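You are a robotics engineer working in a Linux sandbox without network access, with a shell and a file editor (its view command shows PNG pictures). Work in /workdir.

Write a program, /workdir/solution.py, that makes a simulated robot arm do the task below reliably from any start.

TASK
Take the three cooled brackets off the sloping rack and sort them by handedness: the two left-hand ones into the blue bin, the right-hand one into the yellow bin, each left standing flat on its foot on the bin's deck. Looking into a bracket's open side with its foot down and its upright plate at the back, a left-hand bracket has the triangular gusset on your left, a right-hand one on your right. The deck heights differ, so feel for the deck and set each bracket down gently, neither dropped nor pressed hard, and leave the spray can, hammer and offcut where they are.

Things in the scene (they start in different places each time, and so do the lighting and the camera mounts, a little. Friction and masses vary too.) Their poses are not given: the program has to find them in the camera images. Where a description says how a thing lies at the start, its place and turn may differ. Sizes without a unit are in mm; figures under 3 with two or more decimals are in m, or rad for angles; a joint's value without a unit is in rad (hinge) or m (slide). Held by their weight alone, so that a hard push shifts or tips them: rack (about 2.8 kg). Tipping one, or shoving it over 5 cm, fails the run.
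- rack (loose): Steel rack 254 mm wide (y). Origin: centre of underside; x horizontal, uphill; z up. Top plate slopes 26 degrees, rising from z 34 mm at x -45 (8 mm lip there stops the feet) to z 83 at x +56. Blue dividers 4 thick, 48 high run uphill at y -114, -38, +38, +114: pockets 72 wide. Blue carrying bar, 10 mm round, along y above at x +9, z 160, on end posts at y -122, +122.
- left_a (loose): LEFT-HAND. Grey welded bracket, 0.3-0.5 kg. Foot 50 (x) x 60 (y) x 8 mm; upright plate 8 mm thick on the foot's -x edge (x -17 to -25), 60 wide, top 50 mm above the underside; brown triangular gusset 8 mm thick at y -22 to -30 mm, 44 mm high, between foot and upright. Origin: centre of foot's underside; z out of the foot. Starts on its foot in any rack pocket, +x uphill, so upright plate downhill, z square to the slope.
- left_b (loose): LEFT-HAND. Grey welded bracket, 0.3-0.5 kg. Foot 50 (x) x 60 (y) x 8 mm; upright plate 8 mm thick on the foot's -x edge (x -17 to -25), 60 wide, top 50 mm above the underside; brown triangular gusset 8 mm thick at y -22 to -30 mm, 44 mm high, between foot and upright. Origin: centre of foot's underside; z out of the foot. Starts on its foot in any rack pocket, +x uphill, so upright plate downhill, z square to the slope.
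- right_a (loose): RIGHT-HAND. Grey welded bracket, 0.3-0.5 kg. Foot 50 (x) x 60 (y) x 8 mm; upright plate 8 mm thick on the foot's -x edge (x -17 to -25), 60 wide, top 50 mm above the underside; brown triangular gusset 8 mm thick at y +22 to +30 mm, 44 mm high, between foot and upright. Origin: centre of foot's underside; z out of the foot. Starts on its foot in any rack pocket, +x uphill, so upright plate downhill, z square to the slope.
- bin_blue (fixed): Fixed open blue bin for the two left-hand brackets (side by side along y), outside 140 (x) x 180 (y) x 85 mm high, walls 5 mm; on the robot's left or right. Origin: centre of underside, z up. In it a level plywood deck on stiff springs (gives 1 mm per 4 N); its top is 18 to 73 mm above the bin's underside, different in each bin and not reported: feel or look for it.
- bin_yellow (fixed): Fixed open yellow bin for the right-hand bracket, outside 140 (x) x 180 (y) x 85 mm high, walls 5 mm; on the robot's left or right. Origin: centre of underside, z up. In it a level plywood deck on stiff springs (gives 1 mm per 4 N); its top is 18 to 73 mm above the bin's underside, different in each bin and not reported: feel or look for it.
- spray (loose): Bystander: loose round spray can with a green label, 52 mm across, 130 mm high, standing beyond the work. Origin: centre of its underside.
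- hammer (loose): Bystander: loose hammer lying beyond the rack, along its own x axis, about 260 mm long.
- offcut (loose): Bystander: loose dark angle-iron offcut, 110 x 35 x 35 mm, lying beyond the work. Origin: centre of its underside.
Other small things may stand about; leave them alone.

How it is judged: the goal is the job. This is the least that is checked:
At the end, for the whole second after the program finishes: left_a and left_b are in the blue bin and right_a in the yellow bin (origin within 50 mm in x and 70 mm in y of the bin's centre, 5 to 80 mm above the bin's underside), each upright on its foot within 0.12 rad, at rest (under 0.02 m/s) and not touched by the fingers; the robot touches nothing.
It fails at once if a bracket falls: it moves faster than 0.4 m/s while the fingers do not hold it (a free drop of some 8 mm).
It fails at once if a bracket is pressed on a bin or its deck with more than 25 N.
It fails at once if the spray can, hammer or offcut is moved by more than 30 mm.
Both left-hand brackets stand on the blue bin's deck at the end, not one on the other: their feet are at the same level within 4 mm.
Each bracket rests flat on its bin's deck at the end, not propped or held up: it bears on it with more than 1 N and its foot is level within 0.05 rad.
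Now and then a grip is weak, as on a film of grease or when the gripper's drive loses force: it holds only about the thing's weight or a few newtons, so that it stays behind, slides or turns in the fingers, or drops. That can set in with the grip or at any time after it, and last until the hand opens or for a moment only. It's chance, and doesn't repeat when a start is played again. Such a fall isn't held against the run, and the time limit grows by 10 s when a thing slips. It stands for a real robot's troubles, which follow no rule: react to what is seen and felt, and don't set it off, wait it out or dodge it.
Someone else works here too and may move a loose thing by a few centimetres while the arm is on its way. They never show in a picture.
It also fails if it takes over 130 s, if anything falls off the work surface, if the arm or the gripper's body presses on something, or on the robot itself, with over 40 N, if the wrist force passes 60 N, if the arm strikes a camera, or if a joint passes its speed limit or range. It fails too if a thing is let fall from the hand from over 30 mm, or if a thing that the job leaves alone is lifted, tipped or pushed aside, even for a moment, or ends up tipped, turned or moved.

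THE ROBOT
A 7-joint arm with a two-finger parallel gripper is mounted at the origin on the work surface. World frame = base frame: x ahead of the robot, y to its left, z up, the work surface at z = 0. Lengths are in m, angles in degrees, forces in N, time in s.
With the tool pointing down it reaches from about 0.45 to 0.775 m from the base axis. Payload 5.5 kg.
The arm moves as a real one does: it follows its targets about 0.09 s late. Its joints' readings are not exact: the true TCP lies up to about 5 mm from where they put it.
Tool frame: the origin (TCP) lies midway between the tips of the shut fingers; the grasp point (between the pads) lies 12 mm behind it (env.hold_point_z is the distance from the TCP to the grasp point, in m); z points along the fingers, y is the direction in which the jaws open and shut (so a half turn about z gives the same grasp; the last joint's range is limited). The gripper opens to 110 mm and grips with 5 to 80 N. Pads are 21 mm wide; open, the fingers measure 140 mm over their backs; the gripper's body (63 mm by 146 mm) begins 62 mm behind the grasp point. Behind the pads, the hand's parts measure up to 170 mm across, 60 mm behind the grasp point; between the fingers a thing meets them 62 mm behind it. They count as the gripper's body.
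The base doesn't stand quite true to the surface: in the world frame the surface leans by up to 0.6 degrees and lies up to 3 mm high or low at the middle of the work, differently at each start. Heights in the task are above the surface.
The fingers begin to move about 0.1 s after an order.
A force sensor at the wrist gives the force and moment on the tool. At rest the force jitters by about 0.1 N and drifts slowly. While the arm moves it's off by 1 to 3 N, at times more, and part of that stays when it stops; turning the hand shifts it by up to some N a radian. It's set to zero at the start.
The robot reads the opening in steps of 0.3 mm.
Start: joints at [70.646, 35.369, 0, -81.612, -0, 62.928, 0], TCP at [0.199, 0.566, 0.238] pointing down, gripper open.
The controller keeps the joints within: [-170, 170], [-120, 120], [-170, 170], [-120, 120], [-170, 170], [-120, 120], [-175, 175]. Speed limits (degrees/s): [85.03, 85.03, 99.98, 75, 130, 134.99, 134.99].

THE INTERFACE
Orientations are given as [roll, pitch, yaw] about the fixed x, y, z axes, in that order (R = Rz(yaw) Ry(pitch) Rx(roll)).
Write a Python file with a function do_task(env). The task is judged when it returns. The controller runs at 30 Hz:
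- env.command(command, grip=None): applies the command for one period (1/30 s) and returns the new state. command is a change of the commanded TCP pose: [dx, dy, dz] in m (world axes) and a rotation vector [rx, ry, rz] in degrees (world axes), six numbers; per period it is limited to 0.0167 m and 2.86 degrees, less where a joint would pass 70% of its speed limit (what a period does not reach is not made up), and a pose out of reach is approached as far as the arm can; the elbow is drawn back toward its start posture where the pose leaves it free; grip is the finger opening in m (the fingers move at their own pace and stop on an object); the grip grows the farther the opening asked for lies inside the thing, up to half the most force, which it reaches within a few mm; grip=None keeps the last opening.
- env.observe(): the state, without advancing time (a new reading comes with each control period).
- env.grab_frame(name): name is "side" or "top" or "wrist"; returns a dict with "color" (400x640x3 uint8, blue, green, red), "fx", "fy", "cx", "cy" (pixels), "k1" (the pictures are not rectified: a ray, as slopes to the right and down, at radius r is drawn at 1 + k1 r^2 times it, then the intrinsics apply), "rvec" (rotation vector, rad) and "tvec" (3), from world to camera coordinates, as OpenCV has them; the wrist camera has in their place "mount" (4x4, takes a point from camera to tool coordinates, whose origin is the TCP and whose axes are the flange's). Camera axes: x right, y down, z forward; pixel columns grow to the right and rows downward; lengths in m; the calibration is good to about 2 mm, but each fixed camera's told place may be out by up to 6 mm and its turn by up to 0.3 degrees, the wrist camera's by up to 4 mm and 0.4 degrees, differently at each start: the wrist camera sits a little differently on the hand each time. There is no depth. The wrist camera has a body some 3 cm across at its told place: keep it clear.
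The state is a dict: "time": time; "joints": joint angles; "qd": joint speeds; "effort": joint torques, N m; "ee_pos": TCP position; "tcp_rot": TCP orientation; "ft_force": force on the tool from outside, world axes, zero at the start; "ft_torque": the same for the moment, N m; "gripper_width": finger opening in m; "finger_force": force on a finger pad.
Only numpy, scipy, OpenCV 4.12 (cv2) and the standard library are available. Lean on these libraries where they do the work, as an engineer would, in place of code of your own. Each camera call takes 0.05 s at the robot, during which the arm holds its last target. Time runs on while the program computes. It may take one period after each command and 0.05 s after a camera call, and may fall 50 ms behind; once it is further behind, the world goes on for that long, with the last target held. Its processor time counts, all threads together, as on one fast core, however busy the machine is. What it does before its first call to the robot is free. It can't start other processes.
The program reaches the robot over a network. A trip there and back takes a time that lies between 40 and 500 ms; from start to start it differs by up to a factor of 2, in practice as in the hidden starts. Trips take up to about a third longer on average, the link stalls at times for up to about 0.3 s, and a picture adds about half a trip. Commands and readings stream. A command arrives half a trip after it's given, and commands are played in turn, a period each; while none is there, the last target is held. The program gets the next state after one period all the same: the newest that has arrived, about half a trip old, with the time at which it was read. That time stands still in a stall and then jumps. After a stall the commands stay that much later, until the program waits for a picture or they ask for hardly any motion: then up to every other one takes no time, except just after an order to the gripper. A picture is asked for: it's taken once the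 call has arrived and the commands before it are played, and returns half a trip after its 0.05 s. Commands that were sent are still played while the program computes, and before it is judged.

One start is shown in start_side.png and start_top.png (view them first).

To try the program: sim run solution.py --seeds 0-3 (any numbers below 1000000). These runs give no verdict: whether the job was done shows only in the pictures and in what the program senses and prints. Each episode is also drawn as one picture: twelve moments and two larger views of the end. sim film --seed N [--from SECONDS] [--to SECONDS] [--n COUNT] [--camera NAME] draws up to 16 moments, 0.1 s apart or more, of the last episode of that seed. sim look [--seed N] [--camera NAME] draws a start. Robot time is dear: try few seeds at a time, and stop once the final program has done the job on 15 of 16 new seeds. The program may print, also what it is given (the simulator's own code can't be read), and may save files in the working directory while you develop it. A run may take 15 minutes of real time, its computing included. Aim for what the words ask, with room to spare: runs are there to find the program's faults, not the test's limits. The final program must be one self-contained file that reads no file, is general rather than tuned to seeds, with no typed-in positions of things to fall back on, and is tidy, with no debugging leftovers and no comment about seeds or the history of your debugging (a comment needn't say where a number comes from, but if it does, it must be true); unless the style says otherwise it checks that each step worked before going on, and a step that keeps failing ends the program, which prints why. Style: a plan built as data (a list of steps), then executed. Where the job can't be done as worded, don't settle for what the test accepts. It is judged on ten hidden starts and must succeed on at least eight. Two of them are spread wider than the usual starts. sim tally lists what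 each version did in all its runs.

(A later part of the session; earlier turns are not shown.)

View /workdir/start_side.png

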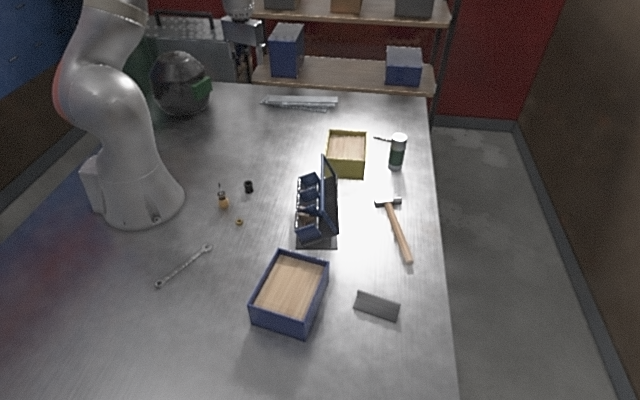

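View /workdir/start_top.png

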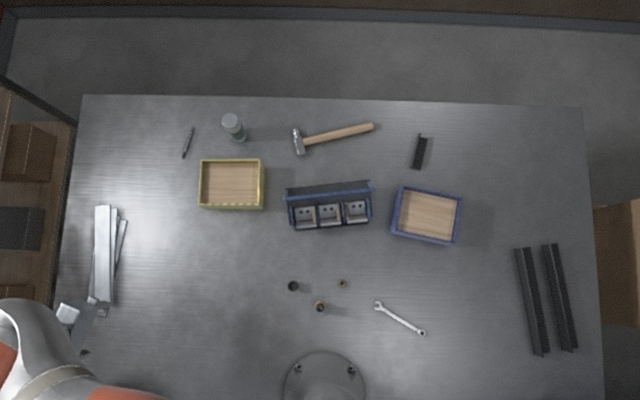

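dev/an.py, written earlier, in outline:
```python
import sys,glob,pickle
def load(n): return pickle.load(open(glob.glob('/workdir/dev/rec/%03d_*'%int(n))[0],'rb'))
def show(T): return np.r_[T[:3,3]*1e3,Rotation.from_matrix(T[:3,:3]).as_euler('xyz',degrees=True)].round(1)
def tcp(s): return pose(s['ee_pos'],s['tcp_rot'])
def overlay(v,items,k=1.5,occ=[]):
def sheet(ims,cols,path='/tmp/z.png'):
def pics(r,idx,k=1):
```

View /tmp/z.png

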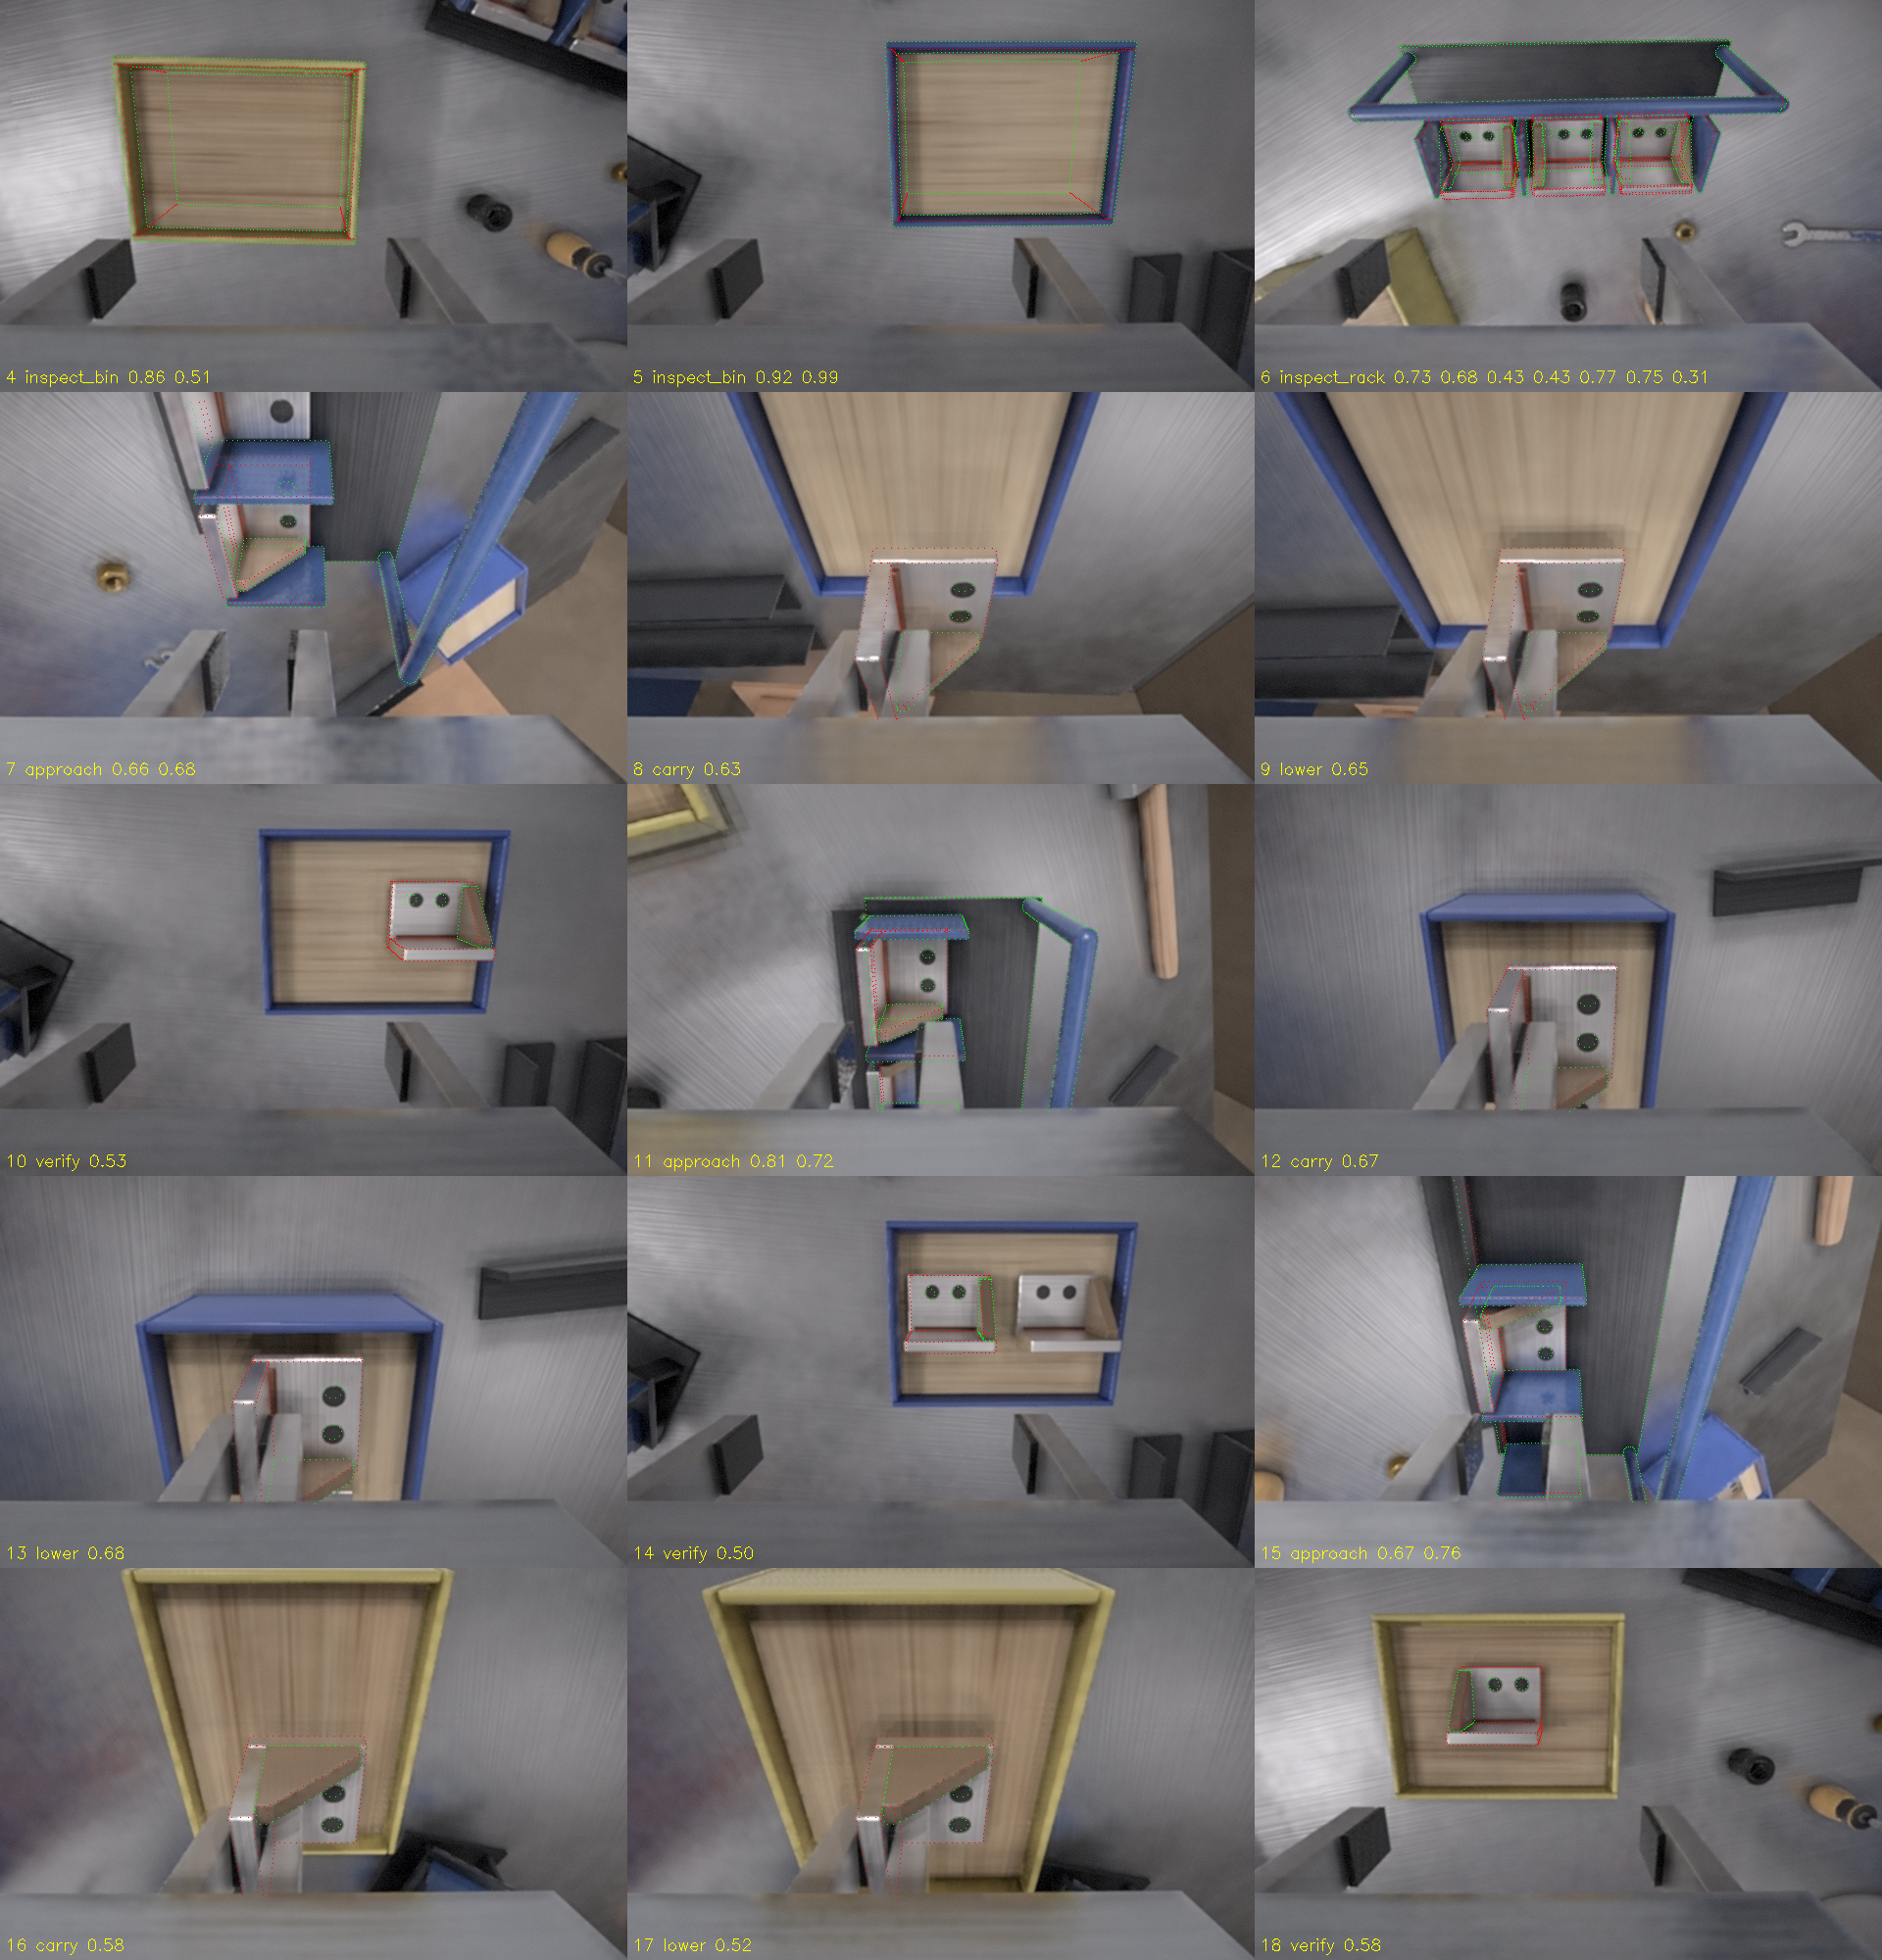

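```bash
cd /workdir; sim run dev/logged.py --seeds 6-9; sim run dev/logged.py --seeds 13
```

```text
seed 6: ran (65.16 s, 1.33 s of it while the program computed)
  peaks (forces smoothed over 0.04 s; joint_speed as a share of its limit): {'wrist_N': 9.11, 'joint_speed': 0.51}
  printed:
    rack [648.0, -120.0, 0.0, 0.0, 0.0, -24.0] bins {'blue': [420.0, 260.0, 0.0, 0.0, 0.0, -5.0], 'yellow': [404.0, -384.0, 0.0, 0.0, 0.0, 10.0]} can [[704.0, 216.0]] spots 121
       5.2 s  blue bin: deck 24 mm high
       8.1 s  yellow bin: deck 63 mm high
      10.3 s  bracket 1 is left-hand
      10.3 s  bracket 2 is right-hand
      10.3 s  bracket 3 is left-hand
       grasp roll -15 tip 0 [-21.   0.  34.] blue
      24.4 s  bracket 1 set down with 12 N, -0.2 mm from the expected height
      29.0 s  bracket 1 stands in the blue bin
       grasp roll -5 tip 0 [-21.   0.  34.] blue
      42.2 s  bracket 3 set down with 11 N, +1.3 mm from the expected height
      46.8 s  verify bracket 3 failed: it does not stand where it was put
      51.5 s  find bracket 3 failed: cannot find it
      57.5 s  find bracket 3 failed: cannot find it
      63.5 s  find bracket 3 failed: cannot find it
      63.5 s  giving up: this step keeps failing
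    /workdir/dev/rec/004_7104.pkl
seed 7: ran (40.84 s, 1.33 s of it while the program computed)
  peaks (forces smoothed over 0.04 s; joint_speed as a share of its limit): {'wrist_N': 6.59, 'joint_speed': 0.52}
  printed:
    rack [464.0, 36.0, 0.0, 0.0, 0.0, -4.0] bins {'blue': [588.0, -348.0, 0.0, 0.0, 0.0, 10.0], 'yellow': [344.0, 296.0, 0.0, 0.0, 0.0, -5.0]} can [] spots 129
       5.0 s  yellow bin: deck 68 mm high
       7.9 s  blue bin: deck 41 mm high
      10.1 s  bracket 1 is left-hand
      10.1 s  bracket 2 is right-hand
      10.1 s  bracket 3 is left-hand
      12.9 s  approach bracket 1 failed: it is not where it was
       grasp roll 55 tip 3 [-21.   5.  45.] blue
      31.0 s  lower bracket 1 failed: it turned in the fingers
      35.2 s  lower bracket 1 failed: it turned in the fingers
      39.3 s  lower bracket 1 failed: it turned in the fingers
      39.3 s  giving up: this step keeps failing
    /workdir/dev/rec/002_1985.pkl
seed 8: ran (37.21 s, 0.62 s of it while the program computed)
  peaks (forces smoothed over 0.04 s; joint_speed as a share of its limit): {'wrist_N': 13.64, 'joint_speed': 0.43}
  printed:
    rack [520.0, -24.0, 0.0, 0.0, 0.0, 0.0] bins {'blue': [508.0, 316.0, 0.0, 0.0, 0.0, -5.0], 'yellow': [368.0, -284.0, 0.0, 0.0, 0.0, -5.0]} can [] spots 86
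       4.9 s  blue bin: deck 39 mm high
       7.5 s  yellow bin: deck 38 mm high
       9.4 s  bracket 1 is right-hand
       9.4 s  bracket 2 is left-hand
       9.4 s  bracket 3 is left-hand
       grasp roll 25 tip 3 [-21.   0.  34.] yellow
      15.2 s  grip bracket 1 failed: the hand met something on the way down
       grasp roll 25 tip 3 [-21.   0.  34.] yellow
      25.5 s  grip bracket 1 failed: the hand met something on the way down
       grasp roll 25 tip 3 [-21.   0.  34.] yellow
      35.7 s  grip bracket 1 failed: the hand met something on the way down
      35.7 s  giving up: this step keeps failing
    /workdir/dev/rec/001_9821.pkl
seed 9: ran (40.87 s, 0.8 s of it while the program computed)
  peaks (forces smoothed over 0.04 s; joint_speed as a share of its limit): {'wrist_N': 15.33, 'joint_speed': 0.39}
  printed:
    rack [552.0, -84.0, 0.0, 0.0, 0.0, 4.0] bins {'blue': [520.0, 272.0, 0.0, 0.0, 0.0, 10.0], 'yellow': [360.0, -252.0, 0.0, 0.0, 0.0, -10.0]} can [] spots 92
       6.2 s  blue bin: deck 56 mm high
       8.9 s  yellow bin: deck 47 mm high
      10.7 s  bracket 1 is left-hand
      10.7 s  bracket 2 is right-hand
      10.7 s  bracket 3 is left-hand
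       grasp roll 10 tip 3 [-21.   0.  34.] blue
      17.0 s  grip bracket 1 failed: the hand met something on the way down
       grasp roll 10 tip 3 [-21.   0.  34.] blue
      28.0 s  grip bracket 1 failed: the hand met something on the way down
       grasp roll 10 tip 3 [-21.   0.  34.] blue
      39.2 s  grip bracket 1 failed: the hand met something on the way down
      39.2 s  giving up: this step keeps failing
    /workdir/dev/rec/003_9448.pkl
seed 6 drawn, picture: /workdir/pics/film_21_6.png
seed 7 drawn, picture: /workdir/pics/film_21_7.png
seed 8 drawn, picture: /workdir/pics/film_21_8.png
seed 9 drawn, picture: /workdir/pics/film_21_9.png
4 run
seed 13: ran (76.27 s, 0.7 s of it while the program computed)
  peaks (forces smoothed over 0.04 s; joint_speed as a share of its limit): {'wrist_N': 9.12, 'joint_speed': 0.48}
  printed:
    rack [656.0, 84.0, 0.0, 0.0, 0.0, 0.0] bins {'blue': [488.0, -340.0, 0.0, 0.0, 0.0, -10.0], 'yellow': [536.0, 440.0, 0.0, 0.0, 0.0, 5.0]} can [[732.0, 272.0]] spots 154
       6.0 s  yellow bin: deck 49 mm high
       9.5 s  blue bin: deck 18 mm high
      11.9 s  bracket 1 is right-hand
      11.9 s  bracket 2 is left-hand
      11.9 s  bracket 3 is left-hand
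       grasp roll -15 tip 0 [-21.   0.  34.] yellow
      26.2 s  bracket 1 set down with 11 N, +1.4 mm from the expected height
      30.8 s  bracket 1 stands in the yellow bin
       grasp roll -10 tip 0 [-21.   0.  34.] blue
      45.9 s  bracket 3 set down with 11 N, +0.3 mm from the expected height
      50.8 s  bracket 3 stands in the blue bin
       grasp roll -15 tip 0 [-21.   0.  34.] blue
      64.3 s  lower bracket 2 failed: it turned in the fingers
      69.4 s  lower bracket 2 failed: it turned in the fingers
      74.6 s  lower bracket 2 failed: it turned in the fingers
      74.6 s  giving up: this step keeps failing
    /workdir/dev/rec/005_5528.pkl
seed 13 drawn, picture: /workdir/pics/film_22_13.png
1 run
```

```bash
cd /workdir; python3 - <<'E'
import sys; sys.path.insert(0,'dev')
from an import *
for n in (1,3):
    r=load(n); M=r['marks']; i=[k for k,m in enumerate(M) if m[1]=='grip'][0]
    for s,g,c in r['states'][M[i][2]+36:M[i+1][2]-20:2]: print(round(s['time'],2),g,(np.array(s['ee_pos'])*1e3).round(1),s['ft_force'].round(1),round(s['gripper_width']*1e3,1),round(s['finger_force'],1))
    print()
out=[]
for n in (4,2,5):
    r=load(n); forces(r)
    for i,c,nm,T0,T,s,m in r['fits']: print(i,m,nm,round(s,2),show(inv(T0)@T))
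out=pics(load(4),[13,14])+pics(load(2),range(6,14))+pics(load(5),range(16,21))
sheet(out,3)
E
```

View /tmp/z.png

```text
13.11 None [462.4 -88.2  82.2] [0.8 1.5 0.1] 28.1 0.0
13.18 None [463.4 -88.3  77.7] [0.4 1.  0.2] 28.1 0.0
13.24 None [464.5 -88.3  73.2] [ 0.6  1.  -0.1] 28.1 0.0
13.31 None [465.5 -88.3  69. ] [0.5 2.1 0.5] 28.1 0.0
13.38 0.0 [466.3 -88.4  65.4] [-0.1  1.4  0.2] 28.1 0.0
13.44 0.0 [466.9 -88.4  62.6] [0.3 1.2 0.2] 28.1 0.0
13.51 0.0 [467.3 -88.3  61. ] [ 0.8  0.8 -0. ] 28.1 0.0
13.57 0.0 [467.4 -88.3  60.3] [0.4 1.2 0.5] 28.1 0.0
13.64 0.0 [467.5 -88.4  60.1] [0.5 1.2 0.5] 28.1 0.0
13.71 0.0 [467.5 -88.4  60. ] [0.4 1.3 0.4] 18.9 0.0
13.78 0.028 [467.5 -88.3  60.1] [-6.  -1.  11.9] 8.6 39.8
13.84 0.028 [467.6 -88.3  60.2] [-6.1 -0.1 12.2] 8.6 39.8
13.9 0.028 [467.6 -88.3  60.2] [-6.  0. 12.] 8.6 39.8
13.98 0.028 [467.8 -88.3  60.3] [-0.5  0.8 10.2] 7.9 40.1
14.04 0.028 [467.8 -88.3  60.3] [-0.8  0.9 10.1] 7.9 40.0
14.11 None [467.6 -88.4  60.1] [0.1 1.5 0.4] 16.9 0.0
14.18 None [467.6 -88.4  60. ] [0.4 1.3 0.4] 25.2 0.0
14.24 None [467.6 -88.4  60. ] [0.5 1.3 0.4] 27.5 0.0
14.31 None [467.6 -88.4  60. ] [0.4 1.2 0.4] 27.8 0.0
14.38 None [467.5 -88.4  60.2] [0.5 1.4 0.2] 27.8 0.0
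14.43 None [467.4 -88.3  60.8] [ 0.7  1.2 -0.4] 28.1 0.0
14.51 None [466.9 -88.3  62.7] [ 0.6  1.3 -0.8] 28.1 0.0

14.61 None [ 484.2 -161.9   92.1] [-0.4 -0.3 -0.1] 28.1 0.0
14.68 None [ 485.9 -161.8   87.8] [-0.8  0.  -0.1] 28.1 0.0
14.73 None [ 487.5 -161.7   84. ] [-0.8  0.2 -0.4] 28.1 0.0
14.8 None [ 489.4 -161.7   79.7] [-0.8 -0.5 -0.1] 28.1 0.0
14.87 None [ 491.3 -161.6   75.5] [-0.5 -0.3  0.6] 28.1 0.0
14.94 0.0 [ 493.3 -161.5   70.7] [-0.3  0.1 -0.1] 28.1 0.0
15.0 0.0 [ 494.8 -161.4   67.3] [-0.   0.7 -0.3] 28.1 0.0
15.07 0.0 [ 496.2 -161.3   64. ] [-0.7  0.8 -1.2] 28.1 0.0
15.14 0.0 [ 497.3 -161.3   61.3] [-0.2 -0.1 -0.2] 28.1 0.0
15.21 0.0 [ 497.9 -161.3   60. ] [-0.8 -0.2 -0.5] 28.1 0.0
15.28 0.0 [ 498.1 -161.3   59.5] [-0.7 -0.1 -0.4] 28.1 0.0
15.33 0.0 [ 498.2 -161.3   59.4] [-0.9 -0.2 -0.2] 28.1 0.0
15.41 0.0 [ 498.2 -161.3   59.3] [-0.8 -0.2 -0.2] 18.9 0.0
15.46 0.0 [ 498.2 -161.2   59.3] [-6.5 -1.1 14.6] 8.6 40.0
15.53 0.028 [ 498.2 -161.3   59.5] [-8.4 -0.2 13.2] 8.6 39.9
15.61 0.028 [ 498.2 -161.3   59.5] [-8.3 -0.2 13.1] 8.6 39.9
15.68 0.028 [ 498.3 -161.3   59.5] [ 1.8  0.3 -1.6] 7.9 25.1
15.74 0.028 [ 498.3 -161.3   59.4] [ 1.4 -0.1 -0.4] 7.9 23.0
15.8 None [ 498.3 -161.3   59.4] [ 1.2 -0.2 -0.1] 7.9 22.9
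15.88 None [ 498.3 -161.3   59.4] [ 1.4 -0.1 -0.1] 7.9 22.9
15.94 None [ 498.3 -161.3   59.4] [-1.5 -0.2 -2.6] 9.6 1.3
16.0 None [ 498.2 -161.3   59.3] [-0.8 -0.1 -0. ] 21.5 0.0
16.07 None [ 498.2 -161.3   59.3] [-0.8 -0.1  0.1] 26.8 0.0
16.13 None [ 498.2 -161.3   59.3] [-0.7 -0.1 -0.1] 27.5 0.0
16.21 None [ 498.2 -161.3   59.4] [-0.7 -0.2 -0.3] 27.8 0.0
16.26 None [ 498.1 -161.3   59.5] [-0.6 -0.2 -0.3] 28.1 0.0

   0.0 calibrate    Fmax   0.2 Fend [-0. -0.  0.] w 40.1 ff 0.0 q4min -81.6 |q3| 0 q6min 63 |q7| 0
   3.0 inspect_bin  Fmax   4.2 Fend [ 1.  -3.8  0.3] w 109.9 ff 0.0 q4min -109.4 |q3| 18 q6min 50 |q7| 28
   5.2 inspect_bin  Fmax   4.9 Fend [-1.  -2.7 -0.9] w 109.9 ff 0.0 q4min -110.1 |q3| 19 q6min 50 |q7| 58
   8.1 inspect_rack Fmax   3.6 Fend [ 1.1  1.9 -0.2] w 109.9 ff 0.0 q4min -105.8 |q3| 17 q6min 51 |q7| 59
  10.3 approach     Fmax   2.5 Fend [-0.8 -0.1 -1.4] w 28.1 ff 0.0 q4min -108.9 |q3| 15 q6min 22 |q7| 33
  13.1 grip         Fmax   1.6 Fend [-1.1  0.6  0.8] w 7.9 ff 40.0 q4min -109.0 |q3| 22 q6min 13 |q7| 32
  15.3 lift         Fmax   5.5 Fend [ 0.3 -0.6 -3.5] w 7.9 ff 40.0 q4min -108.7 |q3| 23 q6min 13 |q7| 42
  16.7 carry        Fmax   6.6 Fend [-1.2  3.1 -3.3] w 7.9 ff 40.0 q4min -108.2 |q3| 21 q6min 23 |q7| 44
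  19.6 lower        Fmax   6.0 Fend [-0.4  0.9 -4.5] w 7.9 ff 40.0 q4min -103.5 |q3| 3 q6min 46 |q7| 41
  21.9 set_down     Fmax   9.2 Fend [-2.1 -1.3  8.2] w 7.9 ff 40.0 q4min -103.1 |q3| 6 q6min 43 |q7| 41
  24.9 release      Fmax   8.0 Fend [-0.   0.7  0.2] w 28.1 ff 0.0 q4min -103.2 |q3| 6 q6min 43 |q7| 43
  26.6 verify       Fmax   2.4 Fend [-0.6 -0.7  0.1] w 109.9 ff 0.0 q4min -109.1 |q3| 19 q6min 50 |q7| 43
  29.0 approach     Fmax   3.6 Fend [ 0.3 -0.2 -2.5] w 28.1 ff 0.0 q4min -109.2 |q3| 18 q6min 24 |q7| 39
  31.3 grip         Fmax   5.6 Fend [-2.6  0.8  3.4] w 7.9 ff 40.0 q4min -101.4 |q3| 17 q6min 16 |q7| 40
  33.4 lift         Fmax   4.9 Fend [ 0.6  0.8 -3.5] w 7.9 ff 40.0 q4min -101.1 |q3| 18 q6min 16 |q7| 45
  34.9 carry        Fmax   5.0 Fend [-2.4  1.2 -2.7] w 7.9 ff 40.0 q4min -100.5 |q3| 17 q6min 26 |q7| 45
  37.5 lower        Fmax   4.9 Fend [-0.8  0.3 -3.9] w 7.9 ff 40.0 q4min -99.2 |q3| 1 q6min 41 |q7| 43
  39.6 set_down     Fmax   8.5 Fend [-1.9 -1.6  7.4] w 7.9 ff 40.0 q4min -99.2 |q3| 2 q6min 39 |q7| 43
  42.6 release      Fmax   7.5 Fend [-0.8  0.4 -0.5] w 28.1 ff 0.0 q4min -99.2 |q3| 2 q6min 39 |q7| 44
  44.4 verify       Fmax   1.9 Fend [-0.  -1.6  0.2] w 109.9 ff 0.0 q4min -108.6 |q3| 19 q6min 45 |q7| 44
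  46.8 find         Fmax   4.3 Fend [ 0.5 -2.9  0.6] w 109.9 ff 0.0 q4min -109.2 |q3| 18 q6min 50 |q7| 36
  51.5 find         Fmax   5.2 Fend [-0.  -2.7  0.1] w 109.9 ff 0.0 q4min -96.9 |q3| 11 q6min 56 |q7| 42
  57.5 find         Fmax   5.0 Fend [ 0.4 -2.8  0.5] w 109.9 ff 0.0 q4min -96.9 |q3| 7 q6min 56 |q7| 43
3 calibrate fingers 0.69 [ 0.7 -2.4 -4.1  0.  -0.   0. ]
4 inspect_bin blue 0.86 [-1.4  9.   1.2 -0.1 -0.   1.1]
4 inspect_bin deck 0.95 [-0.3  0.5  1.2  0.   0.   0. ]
5 inspect_bin yellow 0.85 [ 1.8 -3.9  0.8  0.1  0.1 -1.8]
5 inspect_bin deck 0.51 [-0.2 -0.1  0.8 -0.   0.   0. ]
6 inspect_rack rack 0.52 [-1.   6.5  0.7  0.1  0.2  0.1]
6 inspect_rack rack 0.52 [-1.   6.5  0.8  0.2  0.2  0. ]
6 inspect_rack L 0.65 [ 0.1 -3.2  0.2  0.1 -0.   0.2]
6 inspect_rack R 0.37 [-0.   0.5  0.  -0.  -0.   0.3]
6 inspect_rack L 0.41 [-0.3  3.2  0.1 -0.  -0.  -0.4]
6 inspect_rack R 0.71 [-0.3  1.8  0.1 -0.  -0.   0.2]
6 inspect_rack L 0.56 [-0.4  1.7  0.1 -0.  -0.  -0.3]
6 inspect_rack R 0.31 [-0.3  2.9  0.1  0.  -0.   0.1]
7 approach rack 0.74 [ 0.4 -1.4  1.2 -0.   0.2  0. ]
7 approach L 0.72 [-0.1  0.8 -0.3 -0.1  0.1 -0. ]
8 carry L 0.63 [-0.1 -1.2 -2.5  0.6 -0.2  0.4]
9 lower L 0.61 [ 0.3 -0.1  0.  -0.1 -0.2  0.3]
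10 verify L 0.49 [-1.3  2.5  0.7  0.   0.4  0.5]
11 approach rack 0.78 [-0.9 -0.2 -0.7 -0.1  0.2 -0.1]
11 approach L 0.76 [ 0.3  0.  -0.1 -0.   0.1  0.3]
12 carry L 0.61 [-0.2 -0.6 -2.2  0.5  0.3  0.2]
13 lower L 0.63 [-0.1 -2.5  1.9 -3.9  0.5 -0.1]
14 verify L 0.36 [ 3.4  0.   0.7 -0.3 -0.   1.3]
16 find rack 0.52 [ 0.2  1.6 -0.4  0.2 -0.3  0.2]
16 find rack 0.59 [ 0.5  1.2 -0.7  0.1 -0.2 -0.5]
16 find L 0.22 [-0.2  0.4  0.   0.  -0.   0.1]
16 find L 0.26 [ 0.6 -2.2 -0.2  0.   0.  -0. ]
18 find rack 0.54 [-0.3  0.4  0.4  0.2 -0.1  0.5]
18 find rack 0.52 [-0.3  0.5  0.6  0.2 -0.1  0.6]
18 find L 0.27 [-0.6  2.   0.2 -0.  -0.   0. ]
18 find L 0.32 [ 2.5 -2.3 -0.1  0.   0.   0.1]
20 find rack 0.55 [ 0.1  0.2  0.   0.1 -0.1  0.1]
20 find rack 0.58 [ 1.1 -0.2 -0.3 -0.  -0.1 -0.7]
20 find L 0.3 [-0.7  2.3  0.2  0.  -0.   0.1]
20 find L 0.24 [ 0.8 -2.9 -0.2  0.   0.  -0.2]
   0.0 calibrate    Fmax   0.2 Fend [-0.1  0.  -0. ] w 40.1 ff 0.0 q4min -81.6 |q3| 0 q6min 63 |q7| 0
   2.8 inspect_bin  Fmax   3.9 Fend [-0.7 -1.7 -0.6] w 109.9 ff 0.0 q4min -116.1 |q3| 18 q6min 48 |q7| 40
   5.0 inspect_bin  Fmax   4.1 Fend [-0.8 -2.7  0. ] w 109.9 ff 0.0 q4min -116.4 |q3| 18 q6min 48 |q7| 43
   7.9 inspect_rack Fmax   4.5 Fend [-1.6  1.5 -0.3] w 109.9 ff 0.0 q4min -115.0 |q3| 11 q6min 51 |q7| 43
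  10.1 approach     Fmax   2.8 Fend [-0.8 -2.3 -0.2] w 28.1 ff 0.0 q4min -117.6 |q3| 8 q6min 51 |q7| 12
  12.9 find         Fmax   4.2 Fend [ 0.   0.7 -0.2] w 109.9 ff 0.0 q4min -117.8 |q3| 6 q6min 50 |q7| 15
  17.6 approach     Fmax   3.0 Fend [-0.4 -0.5 -2.1] w 28.1 ff 0.0 q4min -117.6 |q3| 5 q6min 50 |q7| 16
  20.3 grip         Fmax  10.2 Fend [-4.  -1.2  5.3] w 7.9 ff 39.8 q4min -117.3 |q3| 8 q6min 58 |q7| 12
  22.5 lift         Fmax   6.6 Fend [-0.8 -0.6 -3.1] w 7.9 ff 39.8 q4min -117.2 |q3| 8 q6min 58 |q7| 15
  23.9 carry        Fmax   5.5 Fend [-0.5  0.4 -4.7] w 7.9 ff 39.8 q4min -116.6 |q3| 14 q6min 46 |q7| 53
  27.9 lower        Fmax   4.5 Fend [-0.5  0.2 -3.6] w 7.9 ff 39.8 q4min -90.6 |q3| 23 q6min 36 |q7| 59
  31.0 carry        Fmax   3.7 Fend [-0.2  0.1 -3.6] w 7.9 ff 39.8 q4min -90.8 |q3| 25 q6min 37 |q7| 60
  32.0 lower        Fmax   4.9 Fend [-0.5 -0.5 -3.8] w 7.9 ff 39.8 q4min -90.9 |q3| 31 q6min 32 |q7| 61
  35.2 carry        Fmax   3.7 Fend [-0.1  0.1 -3.6] w 7.9 ff 39.8 q4min -91.1 |q3| 31 q6min 34 |q7| 63
  36.2 lower        Fmax   4.8 Fend [-0.1  0.4 -2.5] w 7.9 ff 39.8 q4min -91.1 |q3| 34 q6min 29 |q7| 64
3 calibrate fingers 0.77 [ 0.9 -0.1 -1.9  0.1  0.  -0. ]
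4 inspect_bin yellow 0.88 [-3.5  8.2  0.5 -0.   0.1  0.1]
4 inspect_bin deck 0.57 [-0.   0.2 -0.3  0.  -0.   0. ]
5 inspect_bin blue 0.91 [ 2.4  0.7 -3.7 -0.  -0.  -2.4]
5 inspect_bin deck 0.98 [-0.2 -0.6  2.8 -0.   0.   0. ]
6 inspect_rack rack 0.77 [-1.3  4.5 -0.5  0.3  0.1 -0. ]
6 inspect_rack L 0.7 [ 0.1 -0.2  0.   0.   0.1 -0.2]
6 inspect_rack R 0.45 [-0.7  0.6  0.3 -0.1 -0.1 -0.2]
6 inspect_rack L 0.41 [ 0.1  2.1  0.   0.   0.1 -0.3]
6 inspect_rack R 0.67 [ 0.5  0.4 -0.1 -0.   0.1  0.3]
6 inspect_rack L 0.74 [ 0.1 -0.1 -0.1 -0.   0.1  0. ]
6 inspect_rack R 0.49 [-1.   2.1  0.3 -0.1 -0.  -0.7]
7 approach rack 0.45 [-2.  -1.8  0.3  0.3 -0.1 -1.6]
7 approach rack 0.4 [-2.  -7.4  0.1  0.6 -0.  -0.8]
7 approach L -0.06 [-0.8  0.2  0.2 -0.  -0.1  0. ]
9 find rack 0.88 [ 2.   2.3 -0.1  0.1  0.   1.6]
9 find L 0.72 [ 0.3 -0.2 -0.1  0.   0.1 -0.4]
10 approach rack 0.41 [ 5.4  1.2  3.2 -0.2 -0.   0.8]
10 approach rack 0.4 [16.6 27.2  0.9 -0.2 -0.1  0.8]
10 approach L 0.3 [ 0.3  0.2  0.1 -0.1  0.1 -0. ]
11 carry L 0.65 [-0.2 -1.4  0.2  3.7 -0.7 -0.6]
12 lower L 0.29 [ 0.6  0.8  0.1 -4.4  0.4  0.1]
12 lower L 0.55 [  0.2  -1.    8.6 -22.7   0.4  -0.1]
13 carry L 0.29 [ 0.1 -3.8  1.9  2.6 -0.2  0.1]
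13 carry L 0.67 [-0.   4.  -8.  21.6 -0.3 -0.3]
14 lower L 0.24 [ 0.1  7.6  1.5 -1.3 -0.3 -0.2]
14 lower L 0.55 [  0.4  -0.3   9.3 -20.9   0.1   0. ]
15 carry L 0.36 [-0.2 -8.1  8.7 -1.7  0.   0.3]
15 carry L 0.66 [-0.2  3.6 -8.3 21.3 -0.2 -0.2]
16 lower L 0.27 [ 0.4  0.3  0.3 -4.9  0.6  0.4]
16 lower L 0.56 [  0.3   0.1   8.5 -22.    0.3   0.1]
   0.0 calibrate    Fmax   0.2 Fend [-0.   0.1  0.1] w 40.1 ff 0.0 q4min -81.6 |q3| 0 q6min 63 |q7| 0
   3.7 inspect_bin  Fmax   4.0 Fend [ 2.8 -1.6  0.5] w 109.9 ff 0.0 q4min -81.6 |q3| 13 q6min 63 |q7| 26
   6.0 inspect_bin  Fmax  12.7 Fend [-0.1 -0.8  0.9] w 109.9 ff 0.0 q4min -93.5 |q3| 12 q6min 56 |q7| 29
   9.5 inspect_rack Fmax   4.6 Fend [1.9 4.1 1. ] w 109.9 ff 0.0 q4min -95.7 |q3| 10 q6min 55 |q7| 24
  11.9 approach     Fmax   3.1 Fend [-1.   0.3 -0.7] w 28.1 ff 0.0 q4min -110.0 |q3| 9 q6min 20 |q7| 37
  14.7 grip         Fmax   2.0 Fend [-1.7  0.1  1. ] w 7.9 ff 40.0 q4min -110.7 |q3| 21 q6min 7 |q7| 37
  17.0 lift         Fmax   5.6 Fend [ 0.   1.2 -4.3] w 7.9 ff 40.0 q4min -110.7 |q3| 21 q6min 7 |q7| 47
  18.4 carry        Fmax   5.9 Fend [-0.6  1.5 -4.8] w 7.9 ff 40.0 q4min -110.5 |q3| 17 q6min 17 |q7| 51
  21.5 lower        Fmax   4.8 Fend [ 0.3 -0.1 -4.8] w 7.9 ff 40.0 q4min -56.7 |q3| 3 q6min 71 |q7| 48
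  23.6 set_down     Fmax   8.2 Fend [-2.  -1.9  7.6] w 7.9 ff 40.0 q4min -56.5 |q3| 5 q6min 70 |q7| 49
  26.6 release      Fmax   7.9 Fend [-0.3 -0.8 -0.8] w 28.1 ff 0.0 q4min -56.4 |q3| 5 q6min 70 |q7| 49
  28.2 verify       Fmax   2.1 Fend [ 0.5 -0.1 -0.5] w 109.9 ff 0.0 q4min -71.7 |q3| 15 q6min 66 |q7| 50
  30.8 approach     Fmax   3.5 Fend [-0.4 -0.9 -0.3] w 28.1 ff 0.0 q4min -103.9 |q3| 13 q6min 25 |q7| 38
  33.4 grip         Fmax   1.8 Fend [-1.7 -0.2  0.4] w 7.9 ff 40.0 q4min -105.5 |q3| 19 q6min 13 |q7| 40
  35.6 lift         Fmax   6.6 Fend [-1.1 -0.3 -5. ] w 7.9 ff 40.0 q4min -105.5 |q3| 21 q6min 13 |q7| 46
  37.1 carry        Fmax  10.1 Fend [-0.6 -0.8 -4.5] w 7.9 ff 40.0 q4min -105.3 |q3| 20 q6min 22 |q7| 106
  40.9 lower        Fmax   6.0 Fend [ 0.5 -0.3 -5.7] w 7.9 ff 40.0 q4min -89.3 |q3| 7 q6min 38 |q7| 111
  43.2 set_down     Fmax   7.9 Fend [-1.5  2.3  7.3] w 7.9 ff 40.0 q4min -89.2 |q3| 6 q6min 36 |q7| 109
  46.4 release      Fmax   7.9 Fend [ 1.2 -0.4 -0.4] w 28.1 ff 0.0 q4min -89.3 |q3| 6 q6min 36 |q7| 110
  48.2 verify       Fmax   2.7 Fend [ 1.1  1.5 -0.3] w 109.9 ff 0.0 q4min -95.1 |q3| 18 q6min 43 |q7| 110
  50.8 approach     Fmax   3.6 Fend [ 0.   2.8 -1.1] w 28.1 ff 0.0 q4min -107.2 |q3| 16 q6min 25 |q7| 36
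  53.6 grip         Fmax   5.2 Fend [-3.1 -0.1  2.7] w 7.9 ff 40.0 q4min -108.0 |q3| 21 q6min 13 |q7| 34
  55.9 lift         Fmax   6.0 Fend [ 0.5 -0.4 -4.7] w 7.9 ff 40.0 q4min -108.0 |q3| 22 q6min 12 |q7| 43
  57.3 carry        Fmax   5.5 Fend [-0.3 -2.4 -3.3] w 7.9 ff 40.0 q4min -107.8 |q3| 20 q6min 21 |q7| 96
  60.4 lower        Fmax   5.7 Fend [ 0.4  0.9 -4.5] w 7.9 ff 40.0 q4min -96.6 |q3| 11 q6min 34 |q7| 96
  64.3 carry        Fmax   4.5 Fend [ 0.1  0.  -4.5] w 7.9 ff 40.0 q4min -96.2 |q3| 10 q6min 41 |q7| 95
  65.5 lower        Fmax   5.8 Fend [ 1.2  0.6 -4.4] w 7.9 ff 40.0 q4min -96.4 |q3| 11 q6min 34 |q7| 95
  69.4 carry        Fmax   4.5 Fend [ 0.   0.2 -4.3] w 7.9 ff 40.0 q4min -96.1 |q3| 10 q6min 41 |q7| 95
  70.6 lower        Fmax   5.7 Fend [ 0.4  0.1 -4.7] w 7.9 ff 40.0 q4min -96.4 |q3| 11 q6min 34 |q7| 95
3 calibrate fingers 0.73 [ 1.  -3.3 -2.5  0.1  0.  -0. ]
4 inspect_bin yellow 0.84 [-6.5  3.2  0.5  0.   0.1  2.2]
4 inspect_bin deck 0.42 [ 0.2  0.2 -0.9  0.  -0.   0. ]
5 inspect_bin blue 0.9 [ -3.1 -10.2  -2.2  -0.1   0.   -1.5]
5 inspect_bin deck 0.95 [-0.3 -0.4  1.  -0.   0.   0. ]
6 inspect_rack rack 0.75 [-9.6  3.  -0.2 -0.   0.1  1.8]
6 inspect_rack L 0.41 [ 2.8  3.5 -0.3  0.   0.1  0. ]
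6 inspect_rack R 0.74 [ 2.8  3.  -0.2 -0.1  0.  -0.3]
6 inspect_rack L 0.74 [ 2.9  1.5 -0.2 -0.1  0.1  0.2]
6 inspect_rack R 0.43 [ 3.  -0.1 -0.2  0.   0.1  0.3]
6 inspect_rack L 0.7 [ 2.8  1.8 -0.2  0.1  0.  -0.3]
6 inspect_rack R 0.43 [ 2.9  4.  -0.2 -0.   0.1 -0.1]
7 approach rack 0.88 [-0.4  0.9  1.   0.4  0.4  0.1]
7 approach R 0.76 [-2.7  0.2  0.   0.1 -0.2  0.2]
8 carry R 0.54 [-0.1 -1.6 -1.8  0.1 -0.2  0.2]
9 lower R 0.56 [-0.1 -0.1 -0.3  0.1  0.  -0.1]
10 verify R 0.57 [ 0.5 -2.6  1.8 -0.6 -0.1 -1.7]
11 approach rack 0.78 [-0.9  0.1 -1.2  0.1  0.  -0.1]
11 approach L 0.76 [-2.7  0.1  0.1 -0.  -0.2  0.2]
12 carry L 0.64 [ 0.1 -2.1 -2.2 -0.6 -0.1  0.1]
13 lower L 0.6 [-0.  -0.8 -0.7  0.8 -0.3  0.3]
14 verify L 0.57 [ 0.8  1.1  2.6  0.  -0.5 -0.3]
15 approach rack 0.78 [ 0.6  0.1  0.6 -0.   0.1  0.2]
15 approach L 0.77 [-2.9  0.2 -0.  -0.  -0.2 -0.3]
16 carry L 0.72 [-0.  -2.  -1.7  0.4  0.1  0.1]
17 lower L 0.44 [ 0.  -4.  -2.1  6.5 -0.3 -0.3]
17 lower L 0.66 [ -0.4 -21.1  14.3 -31.3  -0.1  -0. ]
18 carry L 0.34 [  0.2  -1.1 -10.8   4.9   0.1  -0. ]
18 carry L 0.71 [ 0.4 25.4 -1.6 31.1 -0.1  0. ]
19 lower L 0.45 [ 0.1 -3.7 -1.9  6.5 -0.2 -0.3]
19 lower L 0.63 [ -0.4 -22.4  11.7 -25.9  -0.2   0.2]
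20 carry L 0.43 [-0.3  0.3 -4.7  6.3 -0.3  0.1]
20 carry L 0.72 [ 0.5 25.3 -0.8 25.9  0.1 -0.1]
21 lower L 0.43 [ 0.1 -3.9 -2.1  6.3 -0.3 -0.3]
21 lower L 0.62 [ -0.4 -22.6  11.6 -26.   -0.1   0.2]
```

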